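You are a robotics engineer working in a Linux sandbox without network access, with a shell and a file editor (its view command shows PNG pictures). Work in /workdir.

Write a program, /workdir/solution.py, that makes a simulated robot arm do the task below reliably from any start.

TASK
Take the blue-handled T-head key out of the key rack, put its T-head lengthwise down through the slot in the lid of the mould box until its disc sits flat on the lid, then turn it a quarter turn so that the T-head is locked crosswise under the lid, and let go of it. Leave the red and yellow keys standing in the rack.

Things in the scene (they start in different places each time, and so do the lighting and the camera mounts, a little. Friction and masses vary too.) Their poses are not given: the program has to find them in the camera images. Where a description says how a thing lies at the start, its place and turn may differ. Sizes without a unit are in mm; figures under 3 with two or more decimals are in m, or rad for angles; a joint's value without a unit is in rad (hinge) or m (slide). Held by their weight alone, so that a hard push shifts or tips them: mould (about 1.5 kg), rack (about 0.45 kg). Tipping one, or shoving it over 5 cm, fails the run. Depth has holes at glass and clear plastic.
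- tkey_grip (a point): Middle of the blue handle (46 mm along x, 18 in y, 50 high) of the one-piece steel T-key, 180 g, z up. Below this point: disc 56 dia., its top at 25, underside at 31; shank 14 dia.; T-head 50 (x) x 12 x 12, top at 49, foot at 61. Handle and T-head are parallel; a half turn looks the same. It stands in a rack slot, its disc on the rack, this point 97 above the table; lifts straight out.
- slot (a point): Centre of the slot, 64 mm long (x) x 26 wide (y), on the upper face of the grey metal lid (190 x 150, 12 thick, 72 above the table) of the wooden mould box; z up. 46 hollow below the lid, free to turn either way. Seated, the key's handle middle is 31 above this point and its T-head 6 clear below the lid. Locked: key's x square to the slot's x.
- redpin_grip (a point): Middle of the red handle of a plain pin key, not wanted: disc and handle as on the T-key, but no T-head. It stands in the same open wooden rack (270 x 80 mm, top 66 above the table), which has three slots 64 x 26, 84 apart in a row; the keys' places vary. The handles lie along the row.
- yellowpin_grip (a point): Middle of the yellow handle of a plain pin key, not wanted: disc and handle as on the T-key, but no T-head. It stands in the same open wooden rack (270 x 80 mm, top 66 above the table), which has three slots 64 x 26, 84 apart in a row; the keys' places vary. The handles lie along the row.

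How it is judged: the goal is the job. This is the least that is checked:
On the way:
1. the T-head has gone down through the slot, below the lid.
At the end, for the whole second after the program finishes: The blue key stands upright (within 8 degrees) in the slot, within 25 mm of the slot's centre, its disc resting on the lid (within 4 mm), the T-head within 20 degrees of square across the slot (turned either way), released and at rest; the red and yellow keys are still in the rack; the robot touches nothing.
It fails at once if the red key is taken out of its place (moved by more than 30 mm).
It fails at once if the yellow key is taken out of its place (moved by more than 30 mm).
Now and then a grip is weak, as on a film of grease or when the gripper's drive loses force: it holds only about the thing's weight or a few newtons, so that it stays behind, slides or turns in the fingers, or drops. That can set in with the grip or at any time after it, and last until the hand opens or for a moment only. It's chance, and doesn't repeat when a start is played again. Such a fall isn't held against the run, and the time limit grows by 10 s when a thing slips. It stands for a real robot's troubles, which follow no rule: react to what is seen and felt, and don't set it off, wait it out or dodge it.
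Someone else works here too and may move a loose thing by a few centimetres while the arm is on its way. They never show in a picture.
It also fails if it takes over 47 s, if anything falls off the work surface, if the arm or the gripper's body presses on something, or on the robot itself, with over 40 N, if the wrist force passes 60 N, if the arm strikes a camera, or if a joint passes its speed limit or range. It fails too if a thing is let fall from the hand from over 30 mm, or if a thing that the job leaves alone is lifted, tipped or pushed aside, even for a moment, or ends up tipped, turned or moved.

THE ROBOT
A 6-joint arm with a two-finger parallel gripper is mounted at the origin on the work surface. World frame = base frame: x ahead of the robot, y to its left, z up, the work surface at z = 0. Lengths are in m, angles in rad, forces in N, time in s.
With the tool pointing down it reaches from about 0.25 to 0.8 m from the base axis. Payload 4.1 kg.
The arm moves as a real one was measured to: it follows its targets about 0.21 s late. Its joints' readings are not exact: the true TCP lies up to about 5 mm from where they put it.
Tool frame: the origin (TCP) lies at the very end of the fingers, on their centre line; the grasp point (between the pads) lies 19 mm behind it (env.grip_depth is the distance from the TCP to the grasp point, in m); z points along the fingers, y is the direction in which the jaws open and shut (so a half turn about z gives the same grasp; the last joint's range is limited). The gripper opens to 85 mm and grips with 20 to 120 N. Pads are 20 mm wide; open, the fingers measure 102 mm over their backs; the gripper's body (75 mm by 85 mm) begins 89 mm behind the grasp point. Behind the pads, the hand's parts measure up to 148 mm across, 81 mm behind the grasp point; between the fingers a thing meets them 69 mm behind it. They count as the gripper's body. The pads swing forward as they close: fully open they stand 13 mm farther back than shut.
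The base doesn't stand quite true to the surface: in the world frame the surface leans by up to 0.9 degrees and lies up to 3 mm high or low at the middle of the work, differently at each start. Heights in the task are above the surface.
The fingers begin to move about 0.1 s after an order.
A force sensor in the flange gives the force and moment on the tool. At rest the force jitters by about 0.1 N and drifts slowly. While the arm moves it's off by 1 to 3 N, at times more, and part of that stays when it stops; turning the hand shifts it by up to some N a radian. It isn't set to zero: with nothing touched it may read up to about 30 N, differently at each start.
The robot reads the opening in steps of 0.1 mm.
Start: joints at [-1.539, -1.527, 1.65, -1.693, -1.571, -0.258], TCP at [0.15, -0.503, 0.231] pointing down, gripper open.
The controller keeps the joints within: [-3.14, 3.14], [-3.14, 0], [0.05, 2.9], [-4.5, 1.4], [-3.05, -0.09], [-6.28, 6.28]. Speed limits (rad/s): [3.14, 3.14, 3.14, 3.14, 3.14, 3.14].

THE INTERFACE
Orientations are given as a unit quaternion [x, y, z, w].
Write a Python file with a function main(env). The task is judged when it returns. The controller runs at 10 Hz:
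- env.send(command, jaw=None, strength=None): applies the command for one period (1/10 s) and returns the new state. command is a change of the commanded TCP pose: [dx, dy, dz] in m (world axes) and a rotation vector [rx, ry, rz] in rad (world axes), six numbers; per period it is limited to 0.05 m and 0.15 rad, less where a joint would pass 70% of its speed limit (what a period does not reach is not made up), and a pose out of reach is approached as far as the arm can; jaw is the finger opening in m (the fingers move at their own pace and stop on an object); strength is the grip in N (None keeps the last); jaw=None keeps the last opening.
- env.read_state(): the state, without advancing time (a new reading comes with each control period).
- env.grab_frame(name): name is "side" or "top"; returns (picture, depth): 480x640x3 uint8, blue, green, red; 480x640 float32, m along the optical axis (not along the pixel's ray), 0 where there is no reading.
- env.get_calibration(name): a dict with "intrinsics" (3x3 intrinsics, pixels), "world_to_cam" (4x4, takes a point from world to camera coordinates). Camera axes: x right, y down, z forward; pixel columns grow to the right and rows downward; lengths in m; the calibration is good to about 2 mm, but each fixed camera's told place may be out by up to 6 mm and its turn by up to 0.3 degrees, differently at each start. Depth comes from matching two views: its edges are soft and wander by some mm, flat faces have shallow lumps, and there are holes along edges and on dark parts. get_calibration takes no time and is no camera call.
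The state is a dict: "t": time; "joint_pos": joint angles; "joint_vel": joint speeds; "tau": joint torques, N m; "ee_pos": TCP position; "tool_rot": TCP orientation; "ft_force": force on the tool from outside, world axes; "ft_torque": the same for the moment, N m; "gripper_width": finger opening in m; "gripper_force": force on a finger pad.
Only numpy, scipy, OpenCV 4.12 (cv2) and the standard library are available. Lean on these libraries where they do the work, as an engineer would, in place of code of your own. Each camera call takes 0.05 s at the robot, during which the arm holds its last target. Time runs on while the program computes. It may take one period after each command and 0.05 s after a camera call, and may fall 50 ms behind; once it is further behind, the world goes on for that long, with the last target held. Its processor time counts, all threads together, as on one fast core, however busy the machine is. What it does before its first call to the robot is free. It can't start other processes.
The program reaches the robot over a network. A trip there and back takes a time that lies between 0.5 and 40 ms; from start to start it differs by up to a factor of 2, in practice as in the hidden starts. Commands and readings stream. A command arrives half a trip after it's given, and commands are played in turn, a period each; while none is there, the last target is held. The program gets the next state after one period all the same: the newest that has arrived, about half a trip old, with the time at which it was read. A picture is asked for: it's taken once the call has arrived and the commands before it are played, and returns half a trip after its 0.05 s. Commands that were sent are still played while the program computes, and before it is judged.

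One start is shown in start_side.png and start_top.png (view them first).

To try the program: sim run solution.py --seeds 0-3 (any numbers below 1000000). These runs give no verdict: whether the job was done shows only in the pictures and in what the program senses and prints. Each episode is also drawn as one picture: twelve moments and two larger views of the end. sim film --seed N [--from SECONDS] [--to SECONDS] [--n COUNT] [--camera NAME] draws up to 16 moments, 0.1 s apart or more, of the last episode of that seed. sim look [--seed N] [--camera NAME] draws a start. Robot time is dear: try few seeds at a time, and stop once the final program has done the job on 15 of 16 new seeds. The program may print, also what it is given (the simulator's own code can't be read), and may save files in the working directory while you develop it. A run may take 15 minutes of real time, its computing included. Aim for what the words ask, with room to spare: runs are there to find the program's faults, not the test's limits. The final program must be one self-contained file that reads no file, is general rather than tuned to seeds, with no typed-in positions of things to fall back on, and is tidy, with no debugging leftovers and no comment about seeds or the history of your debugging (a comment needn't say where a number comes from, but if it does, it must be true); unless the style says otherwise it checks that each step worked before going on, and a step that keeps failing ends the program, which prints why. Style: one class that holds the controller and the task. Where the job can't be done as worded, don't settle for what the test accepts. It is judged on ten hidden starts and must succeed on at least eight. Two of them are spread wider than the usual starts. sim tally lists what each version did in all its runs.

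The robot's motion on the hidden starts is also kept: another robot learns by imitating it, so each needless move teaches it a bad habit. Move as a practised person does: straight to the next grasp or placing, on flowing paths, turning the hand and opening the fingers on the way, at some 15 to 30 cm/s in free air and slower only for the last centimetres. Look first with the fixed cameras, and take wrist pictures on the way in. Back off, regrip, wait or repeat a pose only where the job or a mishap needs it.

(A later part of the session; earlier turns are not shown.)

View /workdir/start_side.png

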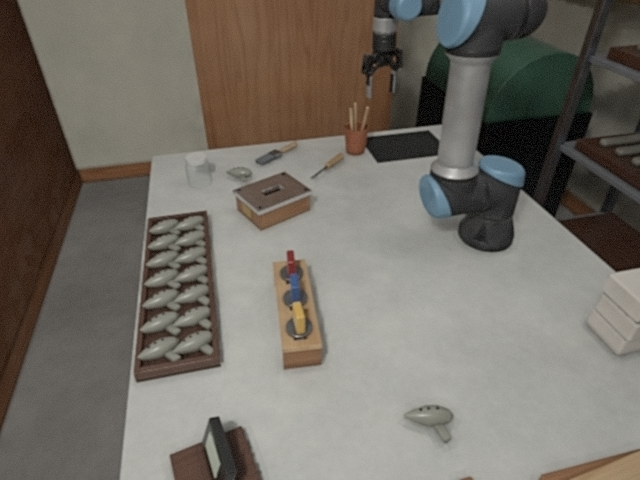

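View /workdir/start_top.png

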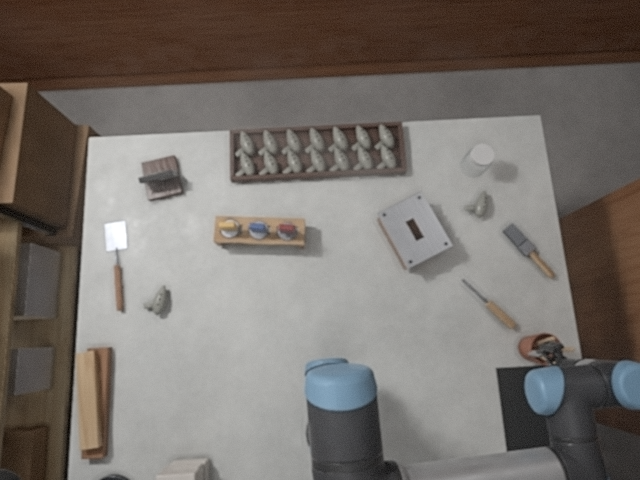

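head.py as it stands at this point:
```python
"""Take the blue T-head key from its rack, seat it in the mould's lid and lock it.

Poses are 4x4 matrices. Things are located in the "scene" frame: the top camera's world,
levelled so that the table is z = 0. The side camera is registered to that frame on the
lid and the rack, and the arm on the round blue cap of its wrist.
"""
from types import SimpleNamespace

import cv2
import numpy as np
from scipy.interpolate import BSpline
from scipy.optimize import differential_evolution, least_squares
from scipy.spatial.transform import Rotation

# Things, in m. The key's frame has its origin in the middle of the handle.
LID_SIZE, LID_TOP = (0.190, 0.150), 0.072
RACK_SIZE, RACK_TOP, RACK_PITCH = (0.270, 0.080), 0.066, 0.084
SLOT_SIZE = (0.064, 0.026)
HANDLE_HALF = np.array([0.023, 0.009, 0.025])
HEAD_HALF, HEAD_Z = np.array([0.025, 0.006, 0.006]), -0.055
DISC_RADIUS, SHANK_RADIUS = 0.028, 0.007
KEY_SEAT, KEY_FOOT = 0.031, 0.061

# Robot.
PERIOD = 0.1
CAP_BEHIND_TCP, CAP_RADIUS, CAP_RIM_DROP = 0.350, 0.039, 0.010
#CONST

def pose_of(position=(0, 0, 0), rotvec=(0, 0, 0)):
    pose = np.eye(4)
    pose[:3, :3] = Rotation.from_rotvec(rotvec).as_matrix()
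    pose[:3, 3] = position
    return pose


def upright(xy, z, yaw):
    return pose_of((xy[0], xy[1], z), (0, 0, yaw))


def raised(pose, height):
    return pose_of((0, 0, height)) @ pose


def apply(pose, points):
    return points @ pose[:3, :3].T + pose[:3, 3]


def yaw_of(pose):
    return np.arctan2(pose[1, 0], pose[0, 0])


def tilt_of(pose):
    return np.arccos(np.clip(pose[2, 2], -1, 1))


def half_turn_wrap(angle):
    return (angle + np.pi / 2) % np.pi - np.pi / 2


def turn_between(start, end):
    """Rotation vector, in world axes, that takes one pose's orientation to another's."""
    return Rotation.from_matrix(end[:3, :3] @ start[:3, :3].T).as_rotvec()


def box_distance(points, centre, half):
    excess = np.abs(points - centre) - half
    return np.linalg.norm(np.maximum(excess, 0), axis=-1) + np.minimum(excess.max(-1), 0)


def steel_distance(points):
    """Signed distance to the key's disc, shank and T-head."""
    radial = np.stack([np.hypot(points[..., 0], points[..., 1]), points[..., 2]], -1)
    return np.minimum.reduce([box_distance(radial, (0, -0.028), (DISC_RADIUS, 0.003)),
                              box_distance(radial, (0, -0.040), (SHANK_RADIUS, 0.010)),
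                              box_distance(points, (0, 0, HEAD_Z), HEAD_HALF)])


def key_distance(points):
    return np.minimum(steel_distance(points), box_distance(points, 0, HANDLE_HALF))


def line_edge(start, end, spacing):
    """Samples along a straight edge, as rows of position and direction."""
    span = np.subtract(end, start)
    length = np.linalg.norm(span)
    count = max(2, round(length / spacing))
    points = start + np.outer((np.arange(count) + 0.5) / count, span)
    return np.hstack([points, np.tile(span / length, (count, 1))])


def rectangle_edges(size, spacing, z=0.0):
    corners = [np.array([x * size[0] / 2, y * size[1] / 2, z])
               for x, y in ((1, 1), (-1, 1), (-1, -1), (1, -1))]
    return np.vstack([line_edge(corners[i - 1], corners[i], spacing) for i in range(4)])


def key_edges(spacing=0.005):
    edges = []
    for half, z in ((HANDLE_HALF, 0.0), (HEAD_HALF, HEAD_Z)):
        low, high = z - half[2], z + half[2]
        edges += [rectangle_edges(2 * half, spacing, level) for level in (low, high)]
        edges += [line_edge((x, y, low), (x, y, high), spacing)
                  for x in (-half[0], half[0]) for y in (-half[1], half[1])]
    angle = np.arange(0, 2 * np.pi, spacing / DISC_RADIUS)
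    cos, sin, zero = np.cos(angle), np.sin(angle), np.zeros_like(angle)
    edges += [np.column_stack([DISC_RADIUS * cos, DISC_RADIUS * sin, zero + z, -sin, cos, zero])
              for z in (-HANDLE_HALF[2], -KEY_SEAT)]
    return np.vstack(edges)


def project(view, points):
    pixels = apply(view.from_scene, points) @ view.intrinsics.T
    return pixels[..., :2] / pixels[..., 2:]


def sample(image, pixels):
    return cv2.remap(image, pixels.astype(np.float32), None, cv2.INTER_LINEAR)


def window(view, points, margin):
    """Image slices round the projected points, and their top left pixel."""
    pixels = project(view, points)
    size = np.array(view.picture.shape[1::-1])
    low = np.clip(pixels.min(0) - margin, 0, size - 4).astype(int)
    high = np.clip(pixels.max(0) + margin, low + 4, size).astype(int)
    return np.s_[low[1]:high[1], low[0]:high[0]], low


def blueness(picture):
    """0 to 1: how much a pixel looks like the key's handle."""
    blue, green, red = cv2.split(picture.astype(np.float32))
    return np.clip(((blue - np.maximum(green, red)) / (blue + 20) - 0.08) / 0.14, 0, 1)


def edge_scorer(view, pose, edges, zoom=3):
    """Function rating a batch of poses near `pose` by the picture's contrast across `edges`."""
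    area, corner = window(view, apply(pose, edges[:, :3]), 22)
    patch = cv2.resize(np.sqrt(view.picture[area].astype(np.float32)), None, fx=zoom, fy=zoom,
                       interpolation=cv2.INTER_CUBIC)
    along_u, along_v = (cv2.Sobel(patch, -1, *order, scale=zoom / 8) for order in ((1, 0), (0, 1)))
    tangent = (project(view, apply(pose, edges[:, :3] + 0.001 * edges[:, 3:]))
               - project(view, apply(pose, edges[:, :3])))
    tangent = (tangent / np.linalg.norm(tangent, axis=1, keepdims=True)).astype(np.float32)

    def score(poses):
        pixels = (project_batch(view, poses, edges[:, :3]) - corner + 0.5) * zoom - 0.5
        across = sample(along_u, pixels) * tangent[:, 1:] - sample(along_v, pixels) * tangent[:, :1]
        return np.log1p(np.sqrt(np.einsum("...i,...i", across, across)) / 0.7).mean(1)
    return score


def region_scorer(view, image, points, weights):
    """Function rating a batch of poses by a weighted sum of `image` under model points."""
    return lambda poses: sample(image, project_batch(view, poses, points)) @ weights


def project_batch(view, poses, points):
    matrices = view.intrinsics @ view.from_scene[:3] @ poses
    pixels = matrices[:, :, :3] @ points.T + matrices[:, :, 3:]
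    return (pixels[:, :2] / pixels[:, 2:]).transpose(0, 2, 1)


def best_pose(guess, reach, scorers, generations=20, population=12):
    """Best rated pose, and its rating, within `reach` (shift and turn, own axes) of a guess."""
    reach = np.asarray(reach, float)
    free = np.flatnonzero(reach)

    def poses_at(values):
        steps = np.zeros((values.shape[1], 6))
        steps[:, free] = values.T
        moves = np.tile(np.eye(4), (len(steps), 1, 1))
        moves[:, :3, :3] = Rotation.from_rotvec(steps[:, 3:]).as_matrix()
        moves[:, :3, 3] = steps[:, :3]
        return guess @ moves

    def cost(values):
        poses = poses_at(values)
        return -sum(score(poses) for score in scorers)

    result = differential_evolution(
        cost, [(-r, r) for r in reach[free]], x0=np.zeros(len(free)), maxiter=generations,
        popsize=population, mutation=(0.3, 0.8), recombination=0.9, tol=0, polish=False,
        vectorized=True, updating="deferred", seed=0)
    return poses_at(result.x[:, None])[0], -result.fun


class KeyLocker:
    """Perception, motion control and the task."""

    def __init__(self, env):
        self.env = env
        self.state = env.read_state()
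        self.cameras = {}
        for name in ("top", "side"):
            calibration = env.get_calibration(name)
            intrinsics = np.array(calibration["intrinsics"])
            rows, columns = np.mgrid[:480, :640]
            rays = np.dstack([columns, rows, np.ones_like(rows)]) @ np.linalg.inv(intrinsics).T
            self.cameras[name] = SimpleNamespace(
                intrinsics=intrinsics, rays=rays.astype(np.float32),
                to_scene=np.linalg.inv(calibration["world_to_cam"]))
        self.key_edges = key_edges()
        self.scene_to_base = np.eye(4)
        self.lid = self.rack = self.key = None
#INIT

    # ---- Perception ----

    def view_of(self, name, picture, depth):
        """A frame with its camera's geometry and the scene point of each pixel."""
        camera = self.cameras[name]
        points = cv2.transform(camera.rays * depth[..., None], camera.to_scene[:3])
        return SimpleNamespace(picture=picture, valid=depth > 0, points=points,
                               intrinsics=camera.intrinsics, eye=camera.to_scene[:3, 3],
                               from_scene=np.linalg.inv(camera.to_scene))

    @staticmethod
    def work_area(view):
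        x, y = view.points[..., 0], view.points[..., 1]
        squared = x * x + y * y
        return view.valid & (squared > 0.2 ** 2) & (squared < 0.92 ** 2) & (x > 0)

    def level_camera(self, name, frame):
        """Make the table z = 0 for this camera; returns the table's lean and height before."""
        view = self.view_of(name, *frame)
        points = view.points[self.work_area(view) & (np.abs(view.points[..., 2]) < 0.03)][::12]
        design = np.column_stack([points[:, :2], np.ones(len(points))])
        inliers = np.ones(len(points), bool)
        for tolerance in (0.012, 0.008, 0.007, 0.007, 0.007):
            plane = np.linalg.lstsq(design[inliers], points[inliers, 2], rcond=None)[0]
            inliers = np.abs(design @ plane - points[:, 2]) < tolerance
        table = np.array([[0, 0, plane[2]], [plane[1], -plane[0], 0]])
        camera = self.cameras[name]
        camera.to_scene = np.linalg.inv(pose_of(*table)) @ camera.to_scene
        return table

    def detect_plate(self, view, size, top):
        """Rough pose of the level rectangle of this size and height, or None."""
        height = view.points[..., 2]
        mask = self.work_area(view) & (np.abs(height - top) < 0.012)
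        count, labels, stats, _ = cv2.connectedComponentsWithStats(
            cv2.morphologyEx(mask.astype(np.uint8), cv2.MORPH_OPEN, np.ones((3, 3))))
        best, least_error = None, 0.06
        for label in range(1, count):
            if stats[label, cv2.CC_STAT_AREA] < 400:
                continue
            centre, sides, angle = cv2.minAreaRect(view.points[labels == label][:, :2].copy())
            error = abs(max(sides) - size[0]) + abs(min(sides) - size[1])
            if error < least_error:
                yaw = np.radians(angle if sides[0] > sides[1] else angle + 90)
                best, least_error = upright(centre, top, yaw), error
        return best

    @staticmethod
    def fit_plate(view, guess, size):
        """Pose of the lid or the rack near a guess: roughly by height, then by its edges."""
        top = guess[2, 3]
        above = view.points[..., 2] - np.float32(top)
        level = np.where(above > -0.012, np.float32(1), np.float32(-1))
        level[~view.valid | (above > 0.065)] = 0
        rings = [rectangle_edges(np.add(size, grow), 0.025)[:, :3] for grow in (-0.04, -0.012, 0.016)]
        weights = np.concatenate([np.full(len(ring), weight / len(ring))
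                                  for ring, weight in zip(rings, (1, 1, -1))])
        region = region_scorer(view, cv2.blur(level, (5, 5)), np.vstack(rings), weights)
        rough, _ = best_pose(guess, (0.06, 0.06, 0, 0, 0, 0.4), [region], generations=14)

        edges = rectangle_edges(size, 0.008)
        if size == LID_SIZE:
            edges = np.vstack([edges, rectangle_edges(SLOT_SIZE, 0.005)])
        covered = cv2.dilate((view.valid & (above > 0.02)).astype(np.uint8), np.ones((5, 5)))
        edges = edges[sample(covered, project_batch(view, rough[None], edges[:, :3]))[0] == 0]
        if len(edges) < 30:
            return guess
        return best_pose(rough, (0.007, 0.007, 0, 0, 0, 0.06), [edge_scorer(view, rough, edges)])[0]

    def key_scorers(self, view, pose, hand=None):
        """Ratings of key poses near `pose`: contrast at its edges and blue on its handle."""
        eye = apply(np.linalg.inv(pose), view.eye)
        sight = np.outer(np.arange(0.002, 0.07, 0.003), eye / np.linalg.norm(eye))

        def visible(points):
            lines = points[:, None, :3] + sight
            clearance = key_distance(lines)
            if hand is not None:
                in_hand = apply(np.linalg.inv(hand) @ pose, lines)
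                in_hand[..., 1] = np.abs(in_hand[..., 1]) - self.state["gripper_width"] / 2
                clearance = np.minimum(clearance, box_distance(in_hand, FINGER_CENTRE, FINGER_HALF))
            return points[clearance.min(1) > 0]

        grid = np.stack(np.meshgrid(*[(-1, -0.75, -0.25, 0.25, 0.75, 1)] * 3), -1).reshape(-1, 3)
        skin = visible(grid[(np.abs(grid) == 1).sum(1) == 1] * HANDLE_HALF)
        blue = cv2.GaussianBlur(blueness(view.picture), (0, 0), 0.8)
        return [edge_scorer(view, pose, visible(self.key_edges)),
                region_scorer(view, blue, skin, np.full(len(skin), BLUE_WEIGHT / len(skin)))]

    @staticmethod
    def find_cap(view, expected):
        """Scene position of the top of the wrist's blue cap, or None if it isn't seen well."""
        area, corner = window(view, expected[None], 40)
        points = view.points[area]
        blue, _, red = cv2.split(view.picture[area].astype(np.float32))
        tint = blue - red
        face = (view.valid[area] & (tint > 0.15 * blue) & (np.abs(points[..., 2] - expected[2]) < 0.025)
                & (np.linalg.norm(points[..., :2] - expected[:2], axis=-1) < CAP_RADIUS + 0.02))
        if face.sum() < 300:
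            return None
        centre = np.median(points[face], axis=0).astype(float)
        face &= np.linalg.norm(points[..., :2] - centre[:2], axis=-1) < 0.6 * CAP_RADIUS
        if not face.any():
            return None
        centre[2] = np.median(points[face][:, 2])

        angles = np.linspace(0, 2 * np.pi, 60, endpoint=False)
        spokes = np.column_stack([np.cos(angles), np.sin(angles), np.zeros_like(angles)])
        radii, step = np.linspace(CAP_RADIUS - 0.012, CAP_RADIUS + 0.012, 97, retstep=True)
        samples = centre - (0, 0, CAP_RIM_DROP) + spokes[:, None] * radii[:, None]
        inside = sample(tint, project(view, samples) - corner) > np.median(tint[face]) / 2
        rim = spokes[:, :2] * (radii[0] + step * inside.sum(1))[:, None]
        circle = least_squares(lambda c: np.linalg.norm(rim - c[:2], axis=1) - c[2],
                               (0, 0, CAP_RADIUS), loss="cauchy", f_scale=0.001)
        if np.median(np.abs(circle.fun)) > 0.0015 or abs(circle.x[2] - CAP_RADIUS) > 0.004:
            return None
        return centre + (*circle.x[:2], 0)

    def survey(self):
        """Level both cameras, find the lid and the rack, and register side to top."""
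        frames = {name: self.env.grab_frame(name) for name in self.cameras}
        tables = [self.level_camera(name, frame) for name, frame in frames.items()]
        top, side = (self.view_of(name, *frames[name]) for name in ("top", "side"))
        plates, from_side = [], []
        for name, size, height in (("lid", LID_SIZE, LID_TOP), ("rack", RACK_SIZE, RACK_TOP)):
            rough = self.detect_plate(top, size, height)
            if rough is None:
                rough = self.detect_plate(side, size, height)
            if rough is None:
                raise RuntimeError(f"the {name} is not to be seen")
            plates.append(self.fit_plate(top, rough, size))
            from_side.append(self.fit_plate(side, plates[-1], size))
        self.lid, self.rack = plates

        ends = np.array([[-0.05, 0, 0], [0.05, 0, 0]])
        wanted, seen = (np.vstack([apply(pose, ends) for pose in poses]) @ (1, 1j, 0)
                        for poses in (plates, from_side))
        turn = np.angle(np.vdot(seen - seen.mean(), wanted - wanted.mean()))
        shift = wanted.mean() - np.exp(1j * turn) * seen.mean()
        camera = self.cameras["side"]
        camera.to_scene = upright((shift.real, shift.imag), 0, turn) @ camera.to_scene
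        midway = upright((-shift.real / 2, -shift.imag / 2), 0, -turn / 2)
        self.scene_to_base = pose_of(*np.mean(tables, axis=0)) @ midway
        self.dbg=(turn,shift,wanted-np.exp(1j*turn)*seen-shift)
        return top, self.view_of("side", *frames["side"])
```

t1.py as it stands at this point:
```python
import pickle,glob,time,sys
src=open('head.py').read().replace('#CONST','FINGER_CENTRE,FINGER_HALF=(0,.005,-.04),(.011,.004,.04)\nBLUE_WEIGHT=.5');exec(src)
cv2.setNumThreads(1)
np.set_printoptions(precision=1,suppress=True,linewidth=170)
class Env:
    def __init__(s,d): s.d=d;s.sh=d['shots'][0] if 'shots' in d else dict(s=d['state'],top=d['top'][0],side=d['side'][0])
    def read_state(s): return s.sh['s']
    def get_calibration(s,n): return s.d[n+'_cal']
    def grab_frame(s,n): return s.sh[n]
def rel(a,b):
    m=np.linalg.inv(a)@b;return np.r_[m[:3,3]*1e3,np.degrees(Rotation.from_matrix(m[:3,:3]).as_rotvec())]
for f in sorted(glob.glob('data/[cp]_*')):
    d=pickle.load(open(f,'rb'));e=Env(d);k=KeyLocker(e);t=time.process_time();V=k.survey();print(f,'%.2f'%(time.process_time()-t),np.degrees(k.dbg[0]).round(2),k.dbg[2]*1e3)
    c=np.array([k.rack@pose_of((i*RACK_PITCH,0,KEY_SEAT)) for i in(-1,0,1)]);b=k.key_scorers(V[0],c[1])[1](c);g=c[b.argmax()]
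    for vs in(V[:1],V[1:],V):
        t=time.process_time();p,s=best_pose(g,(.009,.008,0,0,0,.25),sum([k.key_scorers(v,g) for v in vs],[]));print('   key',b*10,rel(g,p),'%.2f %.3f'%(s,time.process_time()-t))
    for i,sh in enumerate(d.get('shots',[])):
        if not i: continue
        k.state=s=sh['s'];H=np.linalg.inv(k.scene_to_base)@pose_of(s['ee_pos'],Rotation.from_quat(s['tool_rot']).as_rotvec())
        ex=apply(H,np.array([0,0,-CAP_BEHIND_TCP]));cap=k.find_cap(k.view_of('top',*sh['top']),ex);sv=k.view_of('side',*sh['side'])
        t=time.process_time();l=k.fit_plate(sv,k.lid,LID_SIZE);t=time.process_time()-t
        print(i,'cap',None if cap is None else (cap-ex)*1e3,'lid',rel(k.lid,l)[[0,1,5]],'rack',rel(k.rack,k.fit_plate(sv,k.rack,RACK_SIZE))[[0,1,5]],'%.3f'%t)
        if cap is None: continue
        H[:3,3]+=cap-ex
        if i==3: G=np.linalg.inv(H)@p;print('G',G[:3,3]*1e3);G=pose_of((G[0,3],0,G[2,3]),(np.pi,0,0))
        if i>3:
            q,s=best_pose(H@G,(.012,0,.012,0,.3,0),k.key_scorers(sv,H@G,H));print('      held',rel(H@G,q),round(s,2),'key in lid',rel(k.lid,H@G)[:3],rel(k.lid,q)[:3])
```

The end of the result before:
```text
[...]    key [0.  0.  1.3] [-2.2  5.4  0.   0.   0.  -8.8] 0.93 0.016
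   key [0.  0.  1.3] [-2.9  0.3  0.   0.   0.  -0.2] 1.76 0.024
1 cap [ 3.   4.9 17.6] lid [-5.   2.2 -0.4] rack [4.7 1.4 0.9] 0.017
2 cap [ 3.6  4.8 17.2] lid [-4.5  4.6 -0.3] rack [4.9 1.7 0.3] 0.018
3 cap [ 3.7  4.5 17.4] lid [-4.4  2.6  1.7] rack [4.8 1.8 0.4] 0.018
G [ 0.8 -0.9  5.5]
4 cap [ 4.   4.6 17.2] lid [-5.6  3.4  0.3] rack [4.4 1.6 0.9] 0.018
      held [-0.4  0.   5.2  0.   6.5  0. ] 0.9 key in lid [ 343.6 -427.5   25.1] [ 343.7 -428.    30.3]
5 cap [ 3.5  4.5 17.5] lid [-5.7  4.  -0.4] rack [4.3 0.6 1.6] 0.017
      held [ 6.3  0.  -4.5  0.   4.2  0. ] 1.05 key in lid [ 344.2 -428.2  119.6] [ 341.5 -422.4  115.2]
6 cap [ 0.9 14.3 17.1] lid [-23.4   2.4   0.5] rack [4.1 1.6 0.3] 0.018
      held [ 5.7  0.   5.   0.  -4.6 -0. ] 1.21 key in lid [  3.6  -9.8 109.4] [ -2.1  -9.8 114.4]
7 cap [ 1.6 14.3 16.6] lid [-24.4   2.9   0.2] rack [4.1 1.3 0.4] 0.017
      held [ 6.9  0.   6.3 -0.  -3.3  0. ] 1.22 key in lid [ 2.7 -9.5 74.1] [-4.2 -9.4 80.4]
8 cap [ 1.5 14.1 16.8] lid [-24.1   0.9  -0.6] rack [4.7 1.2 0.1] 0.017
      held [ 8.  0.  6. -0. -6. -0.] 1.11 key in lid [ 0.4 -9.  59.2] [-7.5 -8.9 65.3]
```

```bash
cd /workdir; sed -n 1,11p t1.py > tl.py; cat > t2.py <<'E'
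exec(open('tl.py').read())
def ov(v,pose,ed,half=55,z=4):
    u,w=project(v,pose[:3,3]).astype(int);im=cv2.resize(v.picture[w-half:w+half,u-half:u+half],None,fx=z,fy=z,interpolation=cv2.INTER_CUBIC)
    for p in (project(v,apply(pose,ed[:,:3]))-(u-half,w-half)+.5)*z-.5: cv2.circle(im,tuple(np.round(p).astype(int)),1,(0,255,0),-1)
    return im
rows=[]
for f in sorted(glob.glob('data/c_*'))[:3]:
    d=pickle.load(open(f,'rb'));k=KeyLocker(Env(d));V=k.survey();r=[]
    for v in V:
        r.append(ov(v,k.fit_plate(v,k.lid,LID_SIZE),np.vstack([rectangle_edges(LID_SIZE,.012),rectangle_edges(SLOT_SIZE,.01)])))
        r.append(ov(v,k.fit_plate(v,k.rack,RACK_SIZE),rectangle_edges(RACK_SIZE,.012)))
    rows.append(np.hstack(r))
cv2.imwrite('a.png',np.vstack(rows))
E
python3 t2.py
```

View /workdir/a.png

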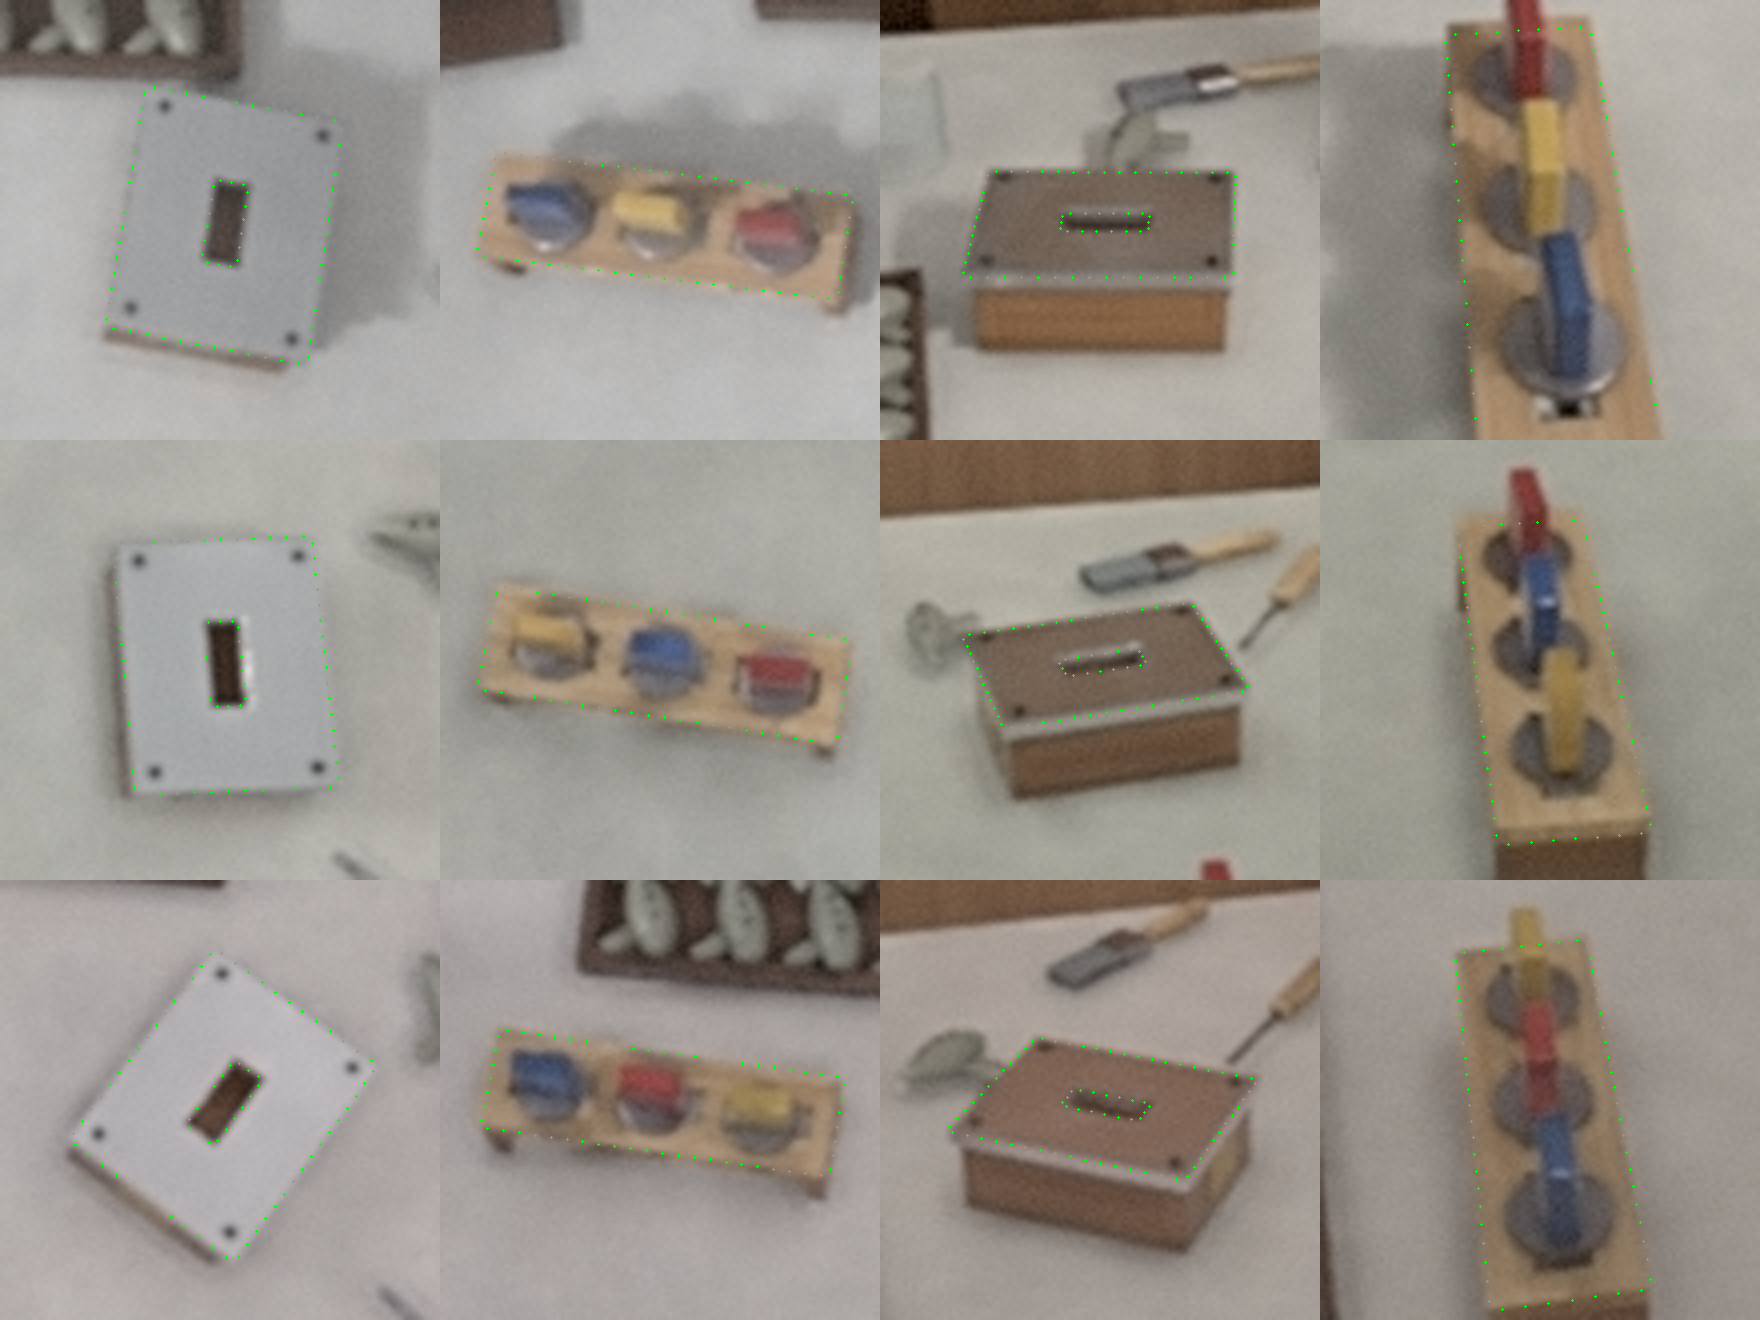

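```bash
cd /workdir; python3 - <<'E'
s=open('head.py').read()
def cut(a,b,new):
    global s
    i=s.index(a);j=s.index(b,i) if b else len(s);s=s[:i]+new+s[j:]
s=s.replace("SLOT_SIZE = (0.064, 0.026)\n","SLOT_SIZE, PLATE_THICKNESS = (0.064, 0.026), 0.012\nLID_SCREWS = np.array([[x, y, 0] for x in (-0.08, 0.08) for y in (-0.06, 0.06)])\n")
s=s.replace("0.350, 0.039","0.366, 0.039")
cut("def key_edges","def project(",'''def box_faces(centre, half, eye):
    """Corners of those faces of a box that are turned to the eye."""
    faces = []
    for axis in range(3):
        offset = eye[axis] - centre[axis]
        if abs(offset) > half[axis]:
            signs = [(np.sign(offset), a, b) for a, b in ((1, 1), (1, -1), (-1, -1), (-1, 1))]
            faces.append(centre + np.roll(signs, axis, axis=1) * half)
    return faces


def cylinder_faces(radius, low, high, eye):
    """Points whose hulls are a cylinder's outline and the end turned to the eye."""
    angles = np.linspace(0, 2 * np.pi, 24, endpoint=False)
    ends = [np.column_stack([radius * np.cos(angles), radius * np.sin(angles), np.full(24, z)])
            for z in (low, high)]
    return [np.vstack(ends), ends[int(eye[2] > high)]]


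def key_faces(eye):
    """The key's faces as seen from an eye in its frame, far ones first."""
    parts = [box_faces((0, 0, HEAD_Z), HEAD_HALF, eye),
             cylinder_faces(SHANK_RADIUS, HEAD_Z + HEAD_HALF[2], -KEY_SEAT, eye)[:1],
             cylinder_faces(DISC_RADIUS, -KEY_SEAT, -HANDLE_HALF[2], eye),
             box_faces((0, 0, 0), HANDLE_HALF, eye)]
    return sum(parts if eye[2] > -KEY_SEAT else parts[::-1], [])


def finger_faces(eye, side, width):
    """Faces of one finger's pad and of the link behind it, in the tool frame."""
    y = side * (width / 2 + 0.004)
    return (box_faces((0, y, -0.019), (0.011, 0.004, 0.019), eye)
            + box_faces((0, y + side * 0.003, -0.053), (0.008, 0.007, 0.015), eye))


''')
cut("def project_batch","def best_pose",'''def detail(picture):
    """The picture's fine pattern, without noise and without broad light and shade."""
    root = cv2.sqrt(picture.astype(np.float32))
    return cv2.GaussianBlur(root, (0, 0), 0.8) - cv2.GaussianBlur(root, (0, 0), 2.5)


def project_batch(view, poses, points):
    matrices = view.intrinsics @ view.from_scene[:3] @ poses
    pixels = matrices[:, :, :3] @ points.T + matrices[:, :, 3:]
    return (pixels[:, :2] / pixels[:, 2:]).transpose(0, 2, 1)


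def key_comparer(view, guess, backdrop=None, hand=None, width=0.0, zoom=4):
    """Function giving, for a key pose, the differences between its drawing and the picture.

    Each face takes the colour that fits best. What lies behind is a smooth blend, plus
    the `backdrop` picture if there is one. The fingers of `hand` move with the key.
    """
    faces = key_faces(apply(np.linalg.inv(guess), view.eye))
    area, corner = window(view, apply(guess, np.vstack(faces)), 6)
    rows, columns = view.picture[area].shape[:2]
    cell = (np.arange(rows * zoom)[:, None] // zoom * columns + np.arange(columns * zoom) // zoom)

    def coverage(pose):
        labels = np.zeros((rows * zoom, columns * zoom), np.uint8)
        pixels = (project(view, apply(pose, np.vstack(faces))) - corner + 0.5) * zoom - 0.5
        outlines = np.split(np.round(pixels * 16).astype(np.int32),
                            np.cumsum([len(face) for face in faces[:-1]]))
        for label, outline in enumerate(outlines, 1):
            cv2.fillConvexPoly(labels, cv2.convexHull(outline), label, shift=4)
        count = len(faces) + 1
        shares = np.bincount((cell * count + labels).ravel(), minlength=rows * columns * count)
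        shares = shares.reshape(rows, columns, count).astype(np.float32) / zoom ** 2
        return cv2.GaussianBlur(shares, (5, 5), 0.7)

    near = cv2.dilate((coverage(guess)[..., 0] < 0.5).astype(np.uint8), np.ones((7, 7))) > 0
    if hand is not None:
        eye = apply(np.linalg.inv(hand), view.eye)
        far, close = ([apply(np.linalg.inv(guess) @ hand, face) for face in finger_faces(eye, side, width)]
                      for side in (-np.sign(eye[1]), np.sign(eye[1])))
        faces = far + faces + close

    def colours(picture):
        return cv2.cvtColor(np.sqrt(picture[area].astype(np.float32)), cv2.COLOR_BGR2YCrCb)[near] * (1, 2.5, 2.5)

    seen = colours(view.picture)
    v, u = np.nonzero(near)
    u, v = u / columns - 0.5, v / rows - 0.5
    behind = np.column_stack([np.ones_like(u), u, v, u * v, u * u, v * v]
                             + ([] if backdrop is None else [colours(backdrop)]))

    def differences(pose):
        shares = coverage(pose)[near]
        design = np.hstack([shares[:, 1:], shares[:, :1] * behind])
        normal = design.T @ design + 1e-3 * np.eye(design.shape[1])
        return (design @ np.linalg.solve(normal, design.T @ seen) - seen).ravel()
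    return differences


def refine_pose(guess, spread, comparers):
    """Least-squares pose near a guess; `spread` is its expected error in its own six axes."""
    free = np.flatnonzero(spread)
    units = np.diag([0.001] * 3 + [0.04] * 3)[free]

    def pose_at(values):
        return guess @ pose_of(*(values @ units).reshape(2, 3))

    def residuals(values):
        pose = pose_at(values)
        prior = (values @ units)[free] / np.take(spread, free)
        return np.concatenate([compare(pose) for compare in comparers] + [np.tile(prior / 3, 9)])

    def jacobian(values):
        return np.column_stack([residuals(values + step) - residuals(values - step)
                                for step in 0.75 * np.eye(len(free))]) / 1.5

    return pose_at(least_squares(residuals, np.zeros(len(free)), jacobian, loss="soft_l1",
                                 f_scale=0.8, x_scale=4.0, ftol=2e-3, max_nfev=8).x)


''')
s=s.replace("        self.key_edges = key_edges()\n","")
cut("    @staticmethod\n    def fit_plate","    @staticmethod\n    def find_cap",'''    @staticmethod
    def outline_scorer(view, size, top):
        """Rates poses of a level plate: high ground inside its outline, low ground outside."""
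        above = view.points[..., 2] - np.float32(top)
        level = np.where(above > -0.012, np.float32(1), np.float32(-1))
        level[~view.valid | (above > 0.065)] = 0
        rings = [rectangle_edges(np.add(size, grow), 0.025)[:, :3] for grow in (-0.04, -0.012, 0.016)]
        weights = np.concatenate([np.full(len(ring), weight / len(ring))
                                  for ring, weight in zip(rings, (1, 1, -1))])
        return region_scorer(view, cv2.blur(level, (5, 5)), np.vstack(rings), weights)

    @staticmethod
    def fit_plate(view, guess, size, reach):
        """Exact pose of the lid or the rack from its edges and the lid's dark screws."""
        outlines = [size, SLOT_SIZE] if size == LID_SIZE else [size]
        edges = np.vstack([rectangle_edges(outline, 0.008, z)
                           for outline in outlines for z in (0, -PLATE_THICKNESS)])
        eye = apply(np.linalg.inv(guess), view.eye)
        sight = edges[:, None, :3] + np.outer(np.arange(0.002, 0.03, 0.003), eye / np.linalg.norm(eye))
        solid = box_distance(sight, (0, 0, -PLATE_THICKNESS / 2), np.append(size, PLATE_THICKNESS) / 2) < 0
        solid &= box_distance(sight[..., :2], 0, np.divide(SLOT_SIZE, 2)) > 0
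        scorers = [edge_scorer(view, guess, edges[~solid.any(1)])]
        if size == LID_SIZE:
            scorers.append(region_scorer(view, detail(view.picture).mean(2), LID_SCREWS, np.full(4, -0.05)))
        return best_pose(guess, (reach, reach, 0, 0, 0, 0.06), scorers, generations=25, population=20)[0]

    def track_plate(self, plate, views):
        """Follow the lid or the rack by matching its pattern in the first pictures."""
        def pattern_scorer(view, pose):
            points, first = plate.patterns[view.name]
            covered = view.valid & (view.points[..., 2] > pose[2, 3] + 0.02)
            covered = cv2.dilate(covered.astype(np.uint8), np.ones((9, 9)))
            clear = sample(covered, project_batch(view, pose[None], points))[0] == 0
            if clear.mean() < 0.15:
                return lambda poses: np.zeros(len(poses))
            points, first = points[clear], first[clear].ravel()
            area, corner = window(view, apply(pose, points), 15)
            pattern = np.tanh(detail(view.picture[area]))

            def score(poses):
                now = sample(pattern, project_batch(view, poses, points) - corner).reshape(len(poses), -1)
                return clear.mean() * (now @ first) / (np.linalg.norm(now, axis=1) * np.linalg.norm(first) + 1e-6)
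            return score

        outlines = [self.outline_scorer(view, plate.size, plate.pose[2, 3]) for view in views]
        rough, _ = best_pose(plate.pose, (0.07, 0.07, 0, 0, 0, 0.45), outlines, generations=14)
        scorers = [pattern_scorer(view, rough) for view in views]
        pose, match = best_pose(rough, (0.018, 0.018, 0, 0, 0, 0.12), scorers)
        unmoved = sum(score(plate.pose[None])[0] for score in scorers)
        self.dbg=(pose,match,unmoved)
        return pose if match > 1.15 * unmoved + 0.05 else plate.pose

    @staticmethod
    def handle_scorer(view):
        """Rates key poses by the blue seen where the handle would be, 0 to 1."""
        grid = np.stack(np.meshgrid(*[(-0.9, -0.3, 0.3, 0.9)] * 3), -1).reshape(-1, 3) * HANDLE_HALF
        blue = cv2.GaussianBlur(blueness(view.picture), (0, 0), 0.8)
        return region_scorer(view, blue, grid, np.full(len(grid), 1 / len(grid)))

''')
s=s.replace("SimpleNamespace(picture=picture,","SimpleNamespace(name=name, picture=picture,")
cut("        plates, from_side = [], []",None,'''        plates = []
        for name, size, height in (("lid", LID_SIZE, LID_TOP), ("rack", RACK_SIZE, RACK_TOP)):
            rough = self.detect_plate(top, size, height)
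            if rough is None:
                rough = self.detect_plate(side, size, height)
            if rough is None:
                raise RuntimeError(f"the {name} is not to be seen")
            rough, _ = best_pose(rough, (0.04, 0.04, 0, 0, 0, 0.3),
                                 [self.outline_scorer(top, size, height)], generations=14)
            plates.append(SimpleNamespace(size=size, pose=self.fit_plate(top, rough, size, 0.008), patterns={}))
        self.lid, self.rack = plates

        shift = (self.lid.pose - self.fit_plate(side, self.lid.pose, LID_SIZE, 0.022))[:3, 3]
        self.cameras["side"].to_scene = pose_of(shift) @ self.cameras["side"].to_scene
        self.scene_to_base = pose_of(*np.mean(tables, axis=0)) @ pose_of(-shift / 2)
        views = [top, self.view_of("side", *frames["side"])]
        for view in views:
            self.cameras[view.name].backdrop = view.picture
            pattern = np.tanh(detail(view.picture))
            for plate in plates:
                x, y = (np.arange(-side / 2 - 0.004, side / 2 + 0.006, 0.003) for side in plate.size)
                points = np.stack(np.meshgrid(x, y, 0), -1).reshape(-1, 3)
                pixels = project_batch(view, plate.pose[None], points)
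                covered = (view.valid & (view.points[..., 2] > plate.pose[2, 3] + 0.015)).astype(np.uint8)
                values = sample(pattern, pixels)[0]
                clear = sample(cv2.dilate(covered, np.ones((5, 5))), pixels)[0] == 0
                strongest = np.argsort(np.linalg.norm(values, axis=1) * clear)[-900::2]
                plate.patterns[view.name] = points[strongest], values[strongest]
        self.dbg=shift
        return views
''')
open('head.py','w').write(s)
E
cat > t1.py <<'E'
exec(open('tl.py').read())
for f in sorted(glob.glob('data/[cp]_*')):
    d=pickle.load(open(f,'rb'));e=Env(d);k=KeyLocker(e);t=time.process_time();V=k.survey();print(f,'%.2f'%(time.process_time()-t),k.dbg*1e3,'side rack',(k.fit_plate(V[1],k.rack.pose,RACK_SIZE,.015)-k.rack.pose)[:2,3]*1e3)
    c=np.array([k.rack.pose@pose_of((i*RACK_PITCH,0,KEY_SEAT)) for i in(-1,0,1)]);b=k.handle_scorer(V[0])(c);g=c[b.argmax()]
    for vs in(V[1:],V[:1]):
        t=time.process_time();p=refine_pose(g,(.004,.004,0,0,0,.1),[key_comparer(v,g) for v in vs]);print('   key',b*10,rel(g,p),'%.3f'%(time.process_time()-t))
    for i,sh in enumerate(d.get('shots',[])):
        if not i: continue
        k.state=s=sh['s'];H=np.linalg.inv(k.scene_to_base)@pose_of(s['ee_pos'],Rotation.from_quat(s['tool_rot']).as_rotvec())
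        tv=k.view_of('top',*sh['top']);ex=apply(H,np.array([0,0,-CAP_BEHIND_TCP]));cap=k.find_cap(tv,ex);sv=k.view_of('side',*sh['side'])
        print(i,'cap',None if cap is None else (cap-ex)*1e3,end=' ')
        for pl in(k.lid,k.rack):
          for vs in([sv],[sv,tv]):
            t=time.process_time();l=k.track_plate(pl,vs);t=time.process_time()-t;print(rel(pl.pose,k.dbg[0])[[0,1,5]],'%.2f %.2f'%k.dbg[1:],end=' ')
        print('%.3f'%t)
        if cap is None: continue
        H[:3,3]+=cap-ex
        if i==3: G=np.linalg.inv(H)@p;print('G',G[:3,3]*1e3);G=pose_of((G[0,3],0,G[2,3]),(np.pi,0,0))
        if i>4:
            t=time.process_time();C=[key_comparer(sv,H@G,V[1].picture,H,.018)];q=refine_pose(H@G,(.01,0,.01,0,.3,0),C);t=time.process_time()-t;q2=refine_pose(H@G,(.004,.004,.002,0,0,0),C)
            print('      held',rel(H@G,q),'%.3f'%t,'world shift',(q2-H@G)[:3,3]*1e3,'key in lid',rel(k.lid.pose,H@G)[:3],rel(k.lid.pose,q2)[:3])
E
OMP_NUM_THREADS=1 python3 t1.py
```

```text
data/c_0.00517.pkl 0.14 [-1.3 -1.5  0. ] side rack [1.9 5.1]
   key [0. 0. 3.] [ 1.1 -0.4  0.   0.   0.   1.5] 0.014
   key [0. 0. 3.] [-7.3  3.4  0.   0.   0.   7.8] 0.016
data/c_0.00819.pkl 0.14 [ 1.7 -3.1  0. ] side rack [0.2 0.3]
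   key [0.  4.9 0. ] [ 1.  -2.4  0.   0.   0.  -4.3] 0.013
   key [0.  4.9 0. ] [-1.5  0.8  0.   0.   0.  -0.4] 0.008
data/c_0.01249.pkl 0.15 [-8.3  1.6  0. ] side rack [-4.4  5.6]
   key [0.  0.  4.8] [ 6.9  6.2  0.   0.   0.  -1.3] 0.021
   key [0.  0.  4.8] [-0.1  4.7  0.   0.   0.   0.4] 0.012
data/c_0.01750.pkl 0.14 [-4.  -0.6  0. ] side rack [-2.2  0.2]
   key [0.  5.1 0. ] [ 0.4  0.6  0.   0.   0.  -1. ] 0.009
   key [0.  5.1 0. ] [-1.9  0.6  0.   0.   0.   1. ] 0.012
data/c_0.02183.pkl 0.12 [ 5.5 -0.5  0. ] side rack [-3.2 -0.4]
   key [5.3 0.  0. ] [  6.   -0.1   0.    0.    0.  -16.7] 0.022
   key [5.3 0.  0. ] [ 2.   3.1  0.   0.   0.  -5. ] 0.011
data/c_0.04568.pkl 0.12 [-2.6  8.4  0. ] side rack [1.2 0.9]
   key [0.  4.5 0. ] [-0.7 -2.   0.   0.   0.   0.8] 0.013
   key [0.  4.5 0. ] [-1.2  0.7  0.   0.   0.  -0.9] 0.009
data/c_0.05773.pkl 0.12 [-2.8 -3.1  0. ] side rack [2.3 3.6]
   key [0.  0.  4.2] [ 4.4 -0.6  0.   0.   0.  -5.2] 0.019
   key [0.  0.  4.2] [-0.5  0.9  0.   0.   0.  -4. ] 0.011
data/c_0.06182.pkl 0.12 [-2.4 -1.1  0. ] side rack [-1.2  0.2]
   key [0.  6.1 0. ] [-2.4  3.6  0.   0.   0.  -4.3] 0.016
   key [0.  6.1 0. ] [-4.5  3.8  0.   0.   0.  -3.4] 0.018
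data/p_0.02183.pkl 0.12 [ 5.5 -0.9  0. ] side rack [-3.3 -1.2]
   key [5.3 0.  0. ] [  5.6   0.2   0.    0.    0.  -16.2] 0.016
   key [5.3 0.  0. ] [ 2.   3.1  0.   0.   0.  -5. ] 0.011
1 cap [-2.   1.6  0.6] [ 0.4 -0.1  0.1] 0.20 0.20 [ 0.  0. -0.] 1.20 1.20 [ 0.3 -0.  -0. ] 0.83 0.83 [ 0.3  0.3 -0.1] 1.32 1.31 0.023
2 cap [-1.8  1.5  0.5] [ 0.  -0.2  0.1] 0.21 0.21 [-0.  0.  0.] 1.21 1.21 [0.1 0.  0.1] 0.83 0.83 [-0.   0.1  0.2] 1.08 1.08 0.022
3 cap [-1.5  1.7 -0.5] [ 4.5 -9.9  3.4] 0.00 0.00 [-0.   0.1 -0. ] 1.00 1.00 [0.1 0.1 0.2] 0.76 0.75 [0.  0.2 0.2] 0.98 0.98 0.021
G [ -0.2   1.1 -12.2]
4 cap [-1.7  1.3  0.4] [ 4.7 -7.5  1.6] 0.00 0.00 [-0.1  0.1  0. ] 1.00 1.00 [ 0.  -0.2  0.4] 0.80 0.80 [-0.1 -0.1  0.3] 1.01 1.00 0.021
5 cap [-1.9  1.4  0.4] [-0.2  0.1 -0.1] 0.20 0.20 [-0.  0.  0.] 1.21 1.21 [ 0.1 -0.1  0.1] 0.80 0.80 [-0.1 -0.   0.2] 1.16 1.16 0.022
      held [ 2.5  0.  -5.2  0.   1.4 -0. ] 0.029 world shift [ 2.1  0.9 -2.4] key in lid [ 227.3 -424.3  120.2] [ 226.3 -426.3  117.8]
6 cap [-1.8  7.1 -0.9] [ 0.  -0.2  0. ] 0.85 0.85 [ 0.1 -0.3  0.1] 1.14 1.14 [-0.1 -0.   0.1] 0.83 0.83 [ 0.2 -0.1  0.1] 1.55 1.55 0.027
      held [ 1.4 -0.   1.4  0.   1.3  0. ] 0.016 world shift [ 0.9 -1.9  0.6] key in lid [  3.9  -8.7 109.1] [  2.   -7.8 109.7]
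7 cap [-1.6  7.3 -1.2] [ 0.1 -0.2 -0.1] 0.77 0.77 [ 0.  -0.3  0.1] 0.94 0.94 [-0.1 -0.   0.1] 0.83 0.83 [ 0.2 -0.1  0.1] 1.59 1.59 0.025
      held [ 1.3 -0.   2.1  0.   0.9  0. ] 0.018 world shift [1.3 0.6 2.9] key in lid [ 3.4 -8.4 74.2] [ 2.8 -9.7 77.2]
8 cap [-1.7  7.3 -1.2] [ 0.5 -0.   0.1] 0.72 0.72 [0.4 0.  0. ] 0.70 0.70 [-0.1 -0.   0.1] 0.82 0.82 [ 0.1 -0.1  0.1] 1.54 1.54 0.026
      held [ 1.4 -0.   2.2  0.   0.8  0. ] 0.013 world shift [ 0.7 -4.   0.9] key in lid [ 3.3 -7.9 56.8] [ 0.2 -5.2 57.7]
data/p_0.04568.pkl 0.13 [-2.5  8.7  0. ] side rack [1.  0.6]
   key [0.  4.5 0. ] [-0.6 -1.9  0.   0.   0.   0.8] 0.009
   key [0.  4.5 0. ] [-1.2  0.7  0.   0.   0.  -0.9] 0.008
1 cap [-5.9  6.3 -0.8] [0.3 1.3 0.7] 0.26 0.26 [-0.  -0.1 -0. ] 1.24 1.24 [ 0.  0. -0.] 0.80 0.80 [ 0.1  0.  -0. ] 0.81 0.81 0.017
2 cap [-5.7  6.3 -0.8] [ 0.1  0.2 -0.1] 0.21 0.21 [ 0.  0. -0.] 1.21 1.21 [0.1 0.1 0.1] 0.61 0.61 [0.  0.1 0. ] 0.60 0.60 0.018
3 cap [-5.9  6.6 -0.3] [ 0.2  0.1 -0. ] 0.30 0.30 [ 0.  0. -0.] 1.29 1.29 [ 0.3  0.7 -0.4] 0.49 0.48 [ 0.2  0.8 -0.4] 0.49 0.48 0.019
G [  8.5 -11.  -11.9]
4 cap [-5.8  6.7 -0.4] [ 0.1  0.1 -0.1] 0.26 0.26 [ 0.  -0.  -0.1] 1.26 1.26 [ 0.8  3.3 -0.1] 0.53 0.46 [ 0.9  3.2 -0.2] 0.52 0.45 0.017
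5 cap [-5.8  6.5 -1.3] [-0.   1.6  2.1] 0.19 0.18 [-0.  -0.1 -0. ] 1.16 1.16 [ 0.1  3.2 -0.1] 0.71 0.61 [ 0.1  3.3 -0.1] 0.70 0.61 0.019
      held [-8.9 -0.   6.1  0.  11.   0. ] 0.025 world shift [ 2.7 -5.1 -3.2] key in lid [272.9 235.  118.2] [272.1 229.3 115.1]
6 cap [-3.3 10.8 -1.9] [-0.  -0.1 -0.1] 0.82 0.82 [ 0.   0.1 -0.1] 1.10 1.10 [0.1 2.9 0.1] 0.78 0.70 [ 0.1  2.5 -0.1] 1.44 1.31 0.026
      held [-5.   0.   4.4  0.   0.5 -0. ] 0.023 world shift [ 3.5 -4.5  0.7] key in lid [ -1.1  14.9 107.8] [ -0.9   9.2 108.5]
7 cap [-3.2 10.8 -1.8] [ 0.   0.8 -0.4] 0.68 0.68 [0. 0. 0.] 0.97 0.97 [0.3 3.1 0. ] 0.78 0.69 [ 0.2  2.5 -0.1] 1.47 1.33 0.025
      held [-4.8 -0.   5.   0.  -2.3  0. ] 0.023 world shift [ 2.8 -7.6 -0.4] key in lid [-0.8 14.3 73.2] [-3.   6.5 72.8]
8 cap [-3.1 10.8 -1.5] [ 0.9  0.8 -0.2] 0.66 0.65 [ 0.2  0.3 -0.1] 0.91 0.91 [ 0.2  3.1 -0. ] 0.77 0.68 [ 0.1  2.5 -0.1] 1.43 1.29 0.025
      held [-6.2  0.   7.8  0.  -2.4 -0. ] 0.022 world shift [ 4.1 -6.6  2.2] key in lid [ 0.1 12.4 57.8] [-0.5  4.7 59.9]
data/p_0.05773.pkl 0.12 [-3.  -3.1  0. ] side rack [2.1 3.4]
   key [0.  0.  4.2] [ 4.1 -0.3  0.   0.   0.  -5.3] 0.020
   key [0.  0.  4.2] [-0.5  0.9  0.   0.   0.  -4. ] 0.011
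1 cap [0.5 0.6 1.6] [0.  0.1 0.1] 1.00 1.00 [ 0. -0.  0.] 2.00 2.00 [0.2 0.  0.1] 0.70 0.70 [0.2 0.  0.1] 0.69 0.69 0.019
2 cap [1.  0.4 1.3] [-0.   0.1  0.1] 1.00 1.00 [ 0.  0. -0.] 2.00 2.00 [ 0.1 -0.2  0.3] 0.46 0.45 [ 0.3 -0.1  0.3] 0.46 0.46 0.018
3 cap [1.2 0.2 1.3] [0.  0.  0.1] 1.00 1.00 [-0.  0.  0.] 2.00 2.00 [ 0.  -0.2  0.3] 0.27 0.27 [-0.   0.8 -0.2] 0.26 0.26 0.016
G [ -1.7  -0.6 -10.5]
4 cap [1.4 0.2 1.3] [-0.  -0.   0.1] 1.00 1.00 [-0.  0.  0.] 2.00 2.00 [ 0.5 -1.4  0.5] 0.26 0.26 [ 0.3 -1.1  0.4] 0.25 0.25 0.016
5 cap [1.  0.3 1.5] [-0.   0.1  0.1] 1.00 1.00 [0.  0.  0.1] 2.00 2.00 [ 0.4 -0.4 -0.4] 0.51 0.51 [ 0.5 -0.5 -0.4] 0.49 0.49 0.016
      held [ 16.2  -0.  -21.9   0.    3.2   0. ] 0.026 world shift [ 2.5 -1.1 -6.3] key in lid [ 356.6 -421.9  119.7] [ 353.9 -422.3  113.4]
6 cap [ 0.9 10.3  1.1] [-19.4  -2.    0.4] 0.76 0.20 [-18.9  -1.8   0.2] 1.07 0.05 [ 0.1 -0.6 -0.3] 0.80 0.80 [ 0.2 -0.   0.1] 1.49 1.49 0.025
      held [ 6.4  0.   4.3  0.  -5.1  0. ] 0.022 world shift [ 5.6 -2.5  4.2] key in lid [  6.9 -10.  109.4] [  0.9 -11.  113.6]
7 cap [ 1.7 10.2  0.5] [-19.3  -2.2   0.3] 0.72 0.18 [-18.7  -1.9   0.2] 1.01 0.02 [ 0.1 -0.5 -0.3] 0.81 0.81 [0.2 0.1 0.1] 1.51 1.51 0.025
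      held [ 6.4 -0.   4.  -0.  -0.9 -0. ] 0.022 world shift [ 5.1 -3.7  3.4] key in lid [ 6.  -9.6 74.1] [-0.3 -9.2 77.6]
8 cap [ 1.6 10.   0.8] [-19.5  -2.5   0.5] 0.67 0.09 [-18.8  -2.1   0.2] 0.91 -0.06 [-0.2 -0.6 -0.3] 0.81 0.81 [0.  0.1 0.1] 1.53 1.52 0.025
      held [ 5.4 -0.   4.1 -0.   1.4 -0. ] 0.018 world shift [ 5.3 -1.6  5.4] key in lid [ 3.7 -9.2 59.2] [ -1.6 -10.7  64.6]
```

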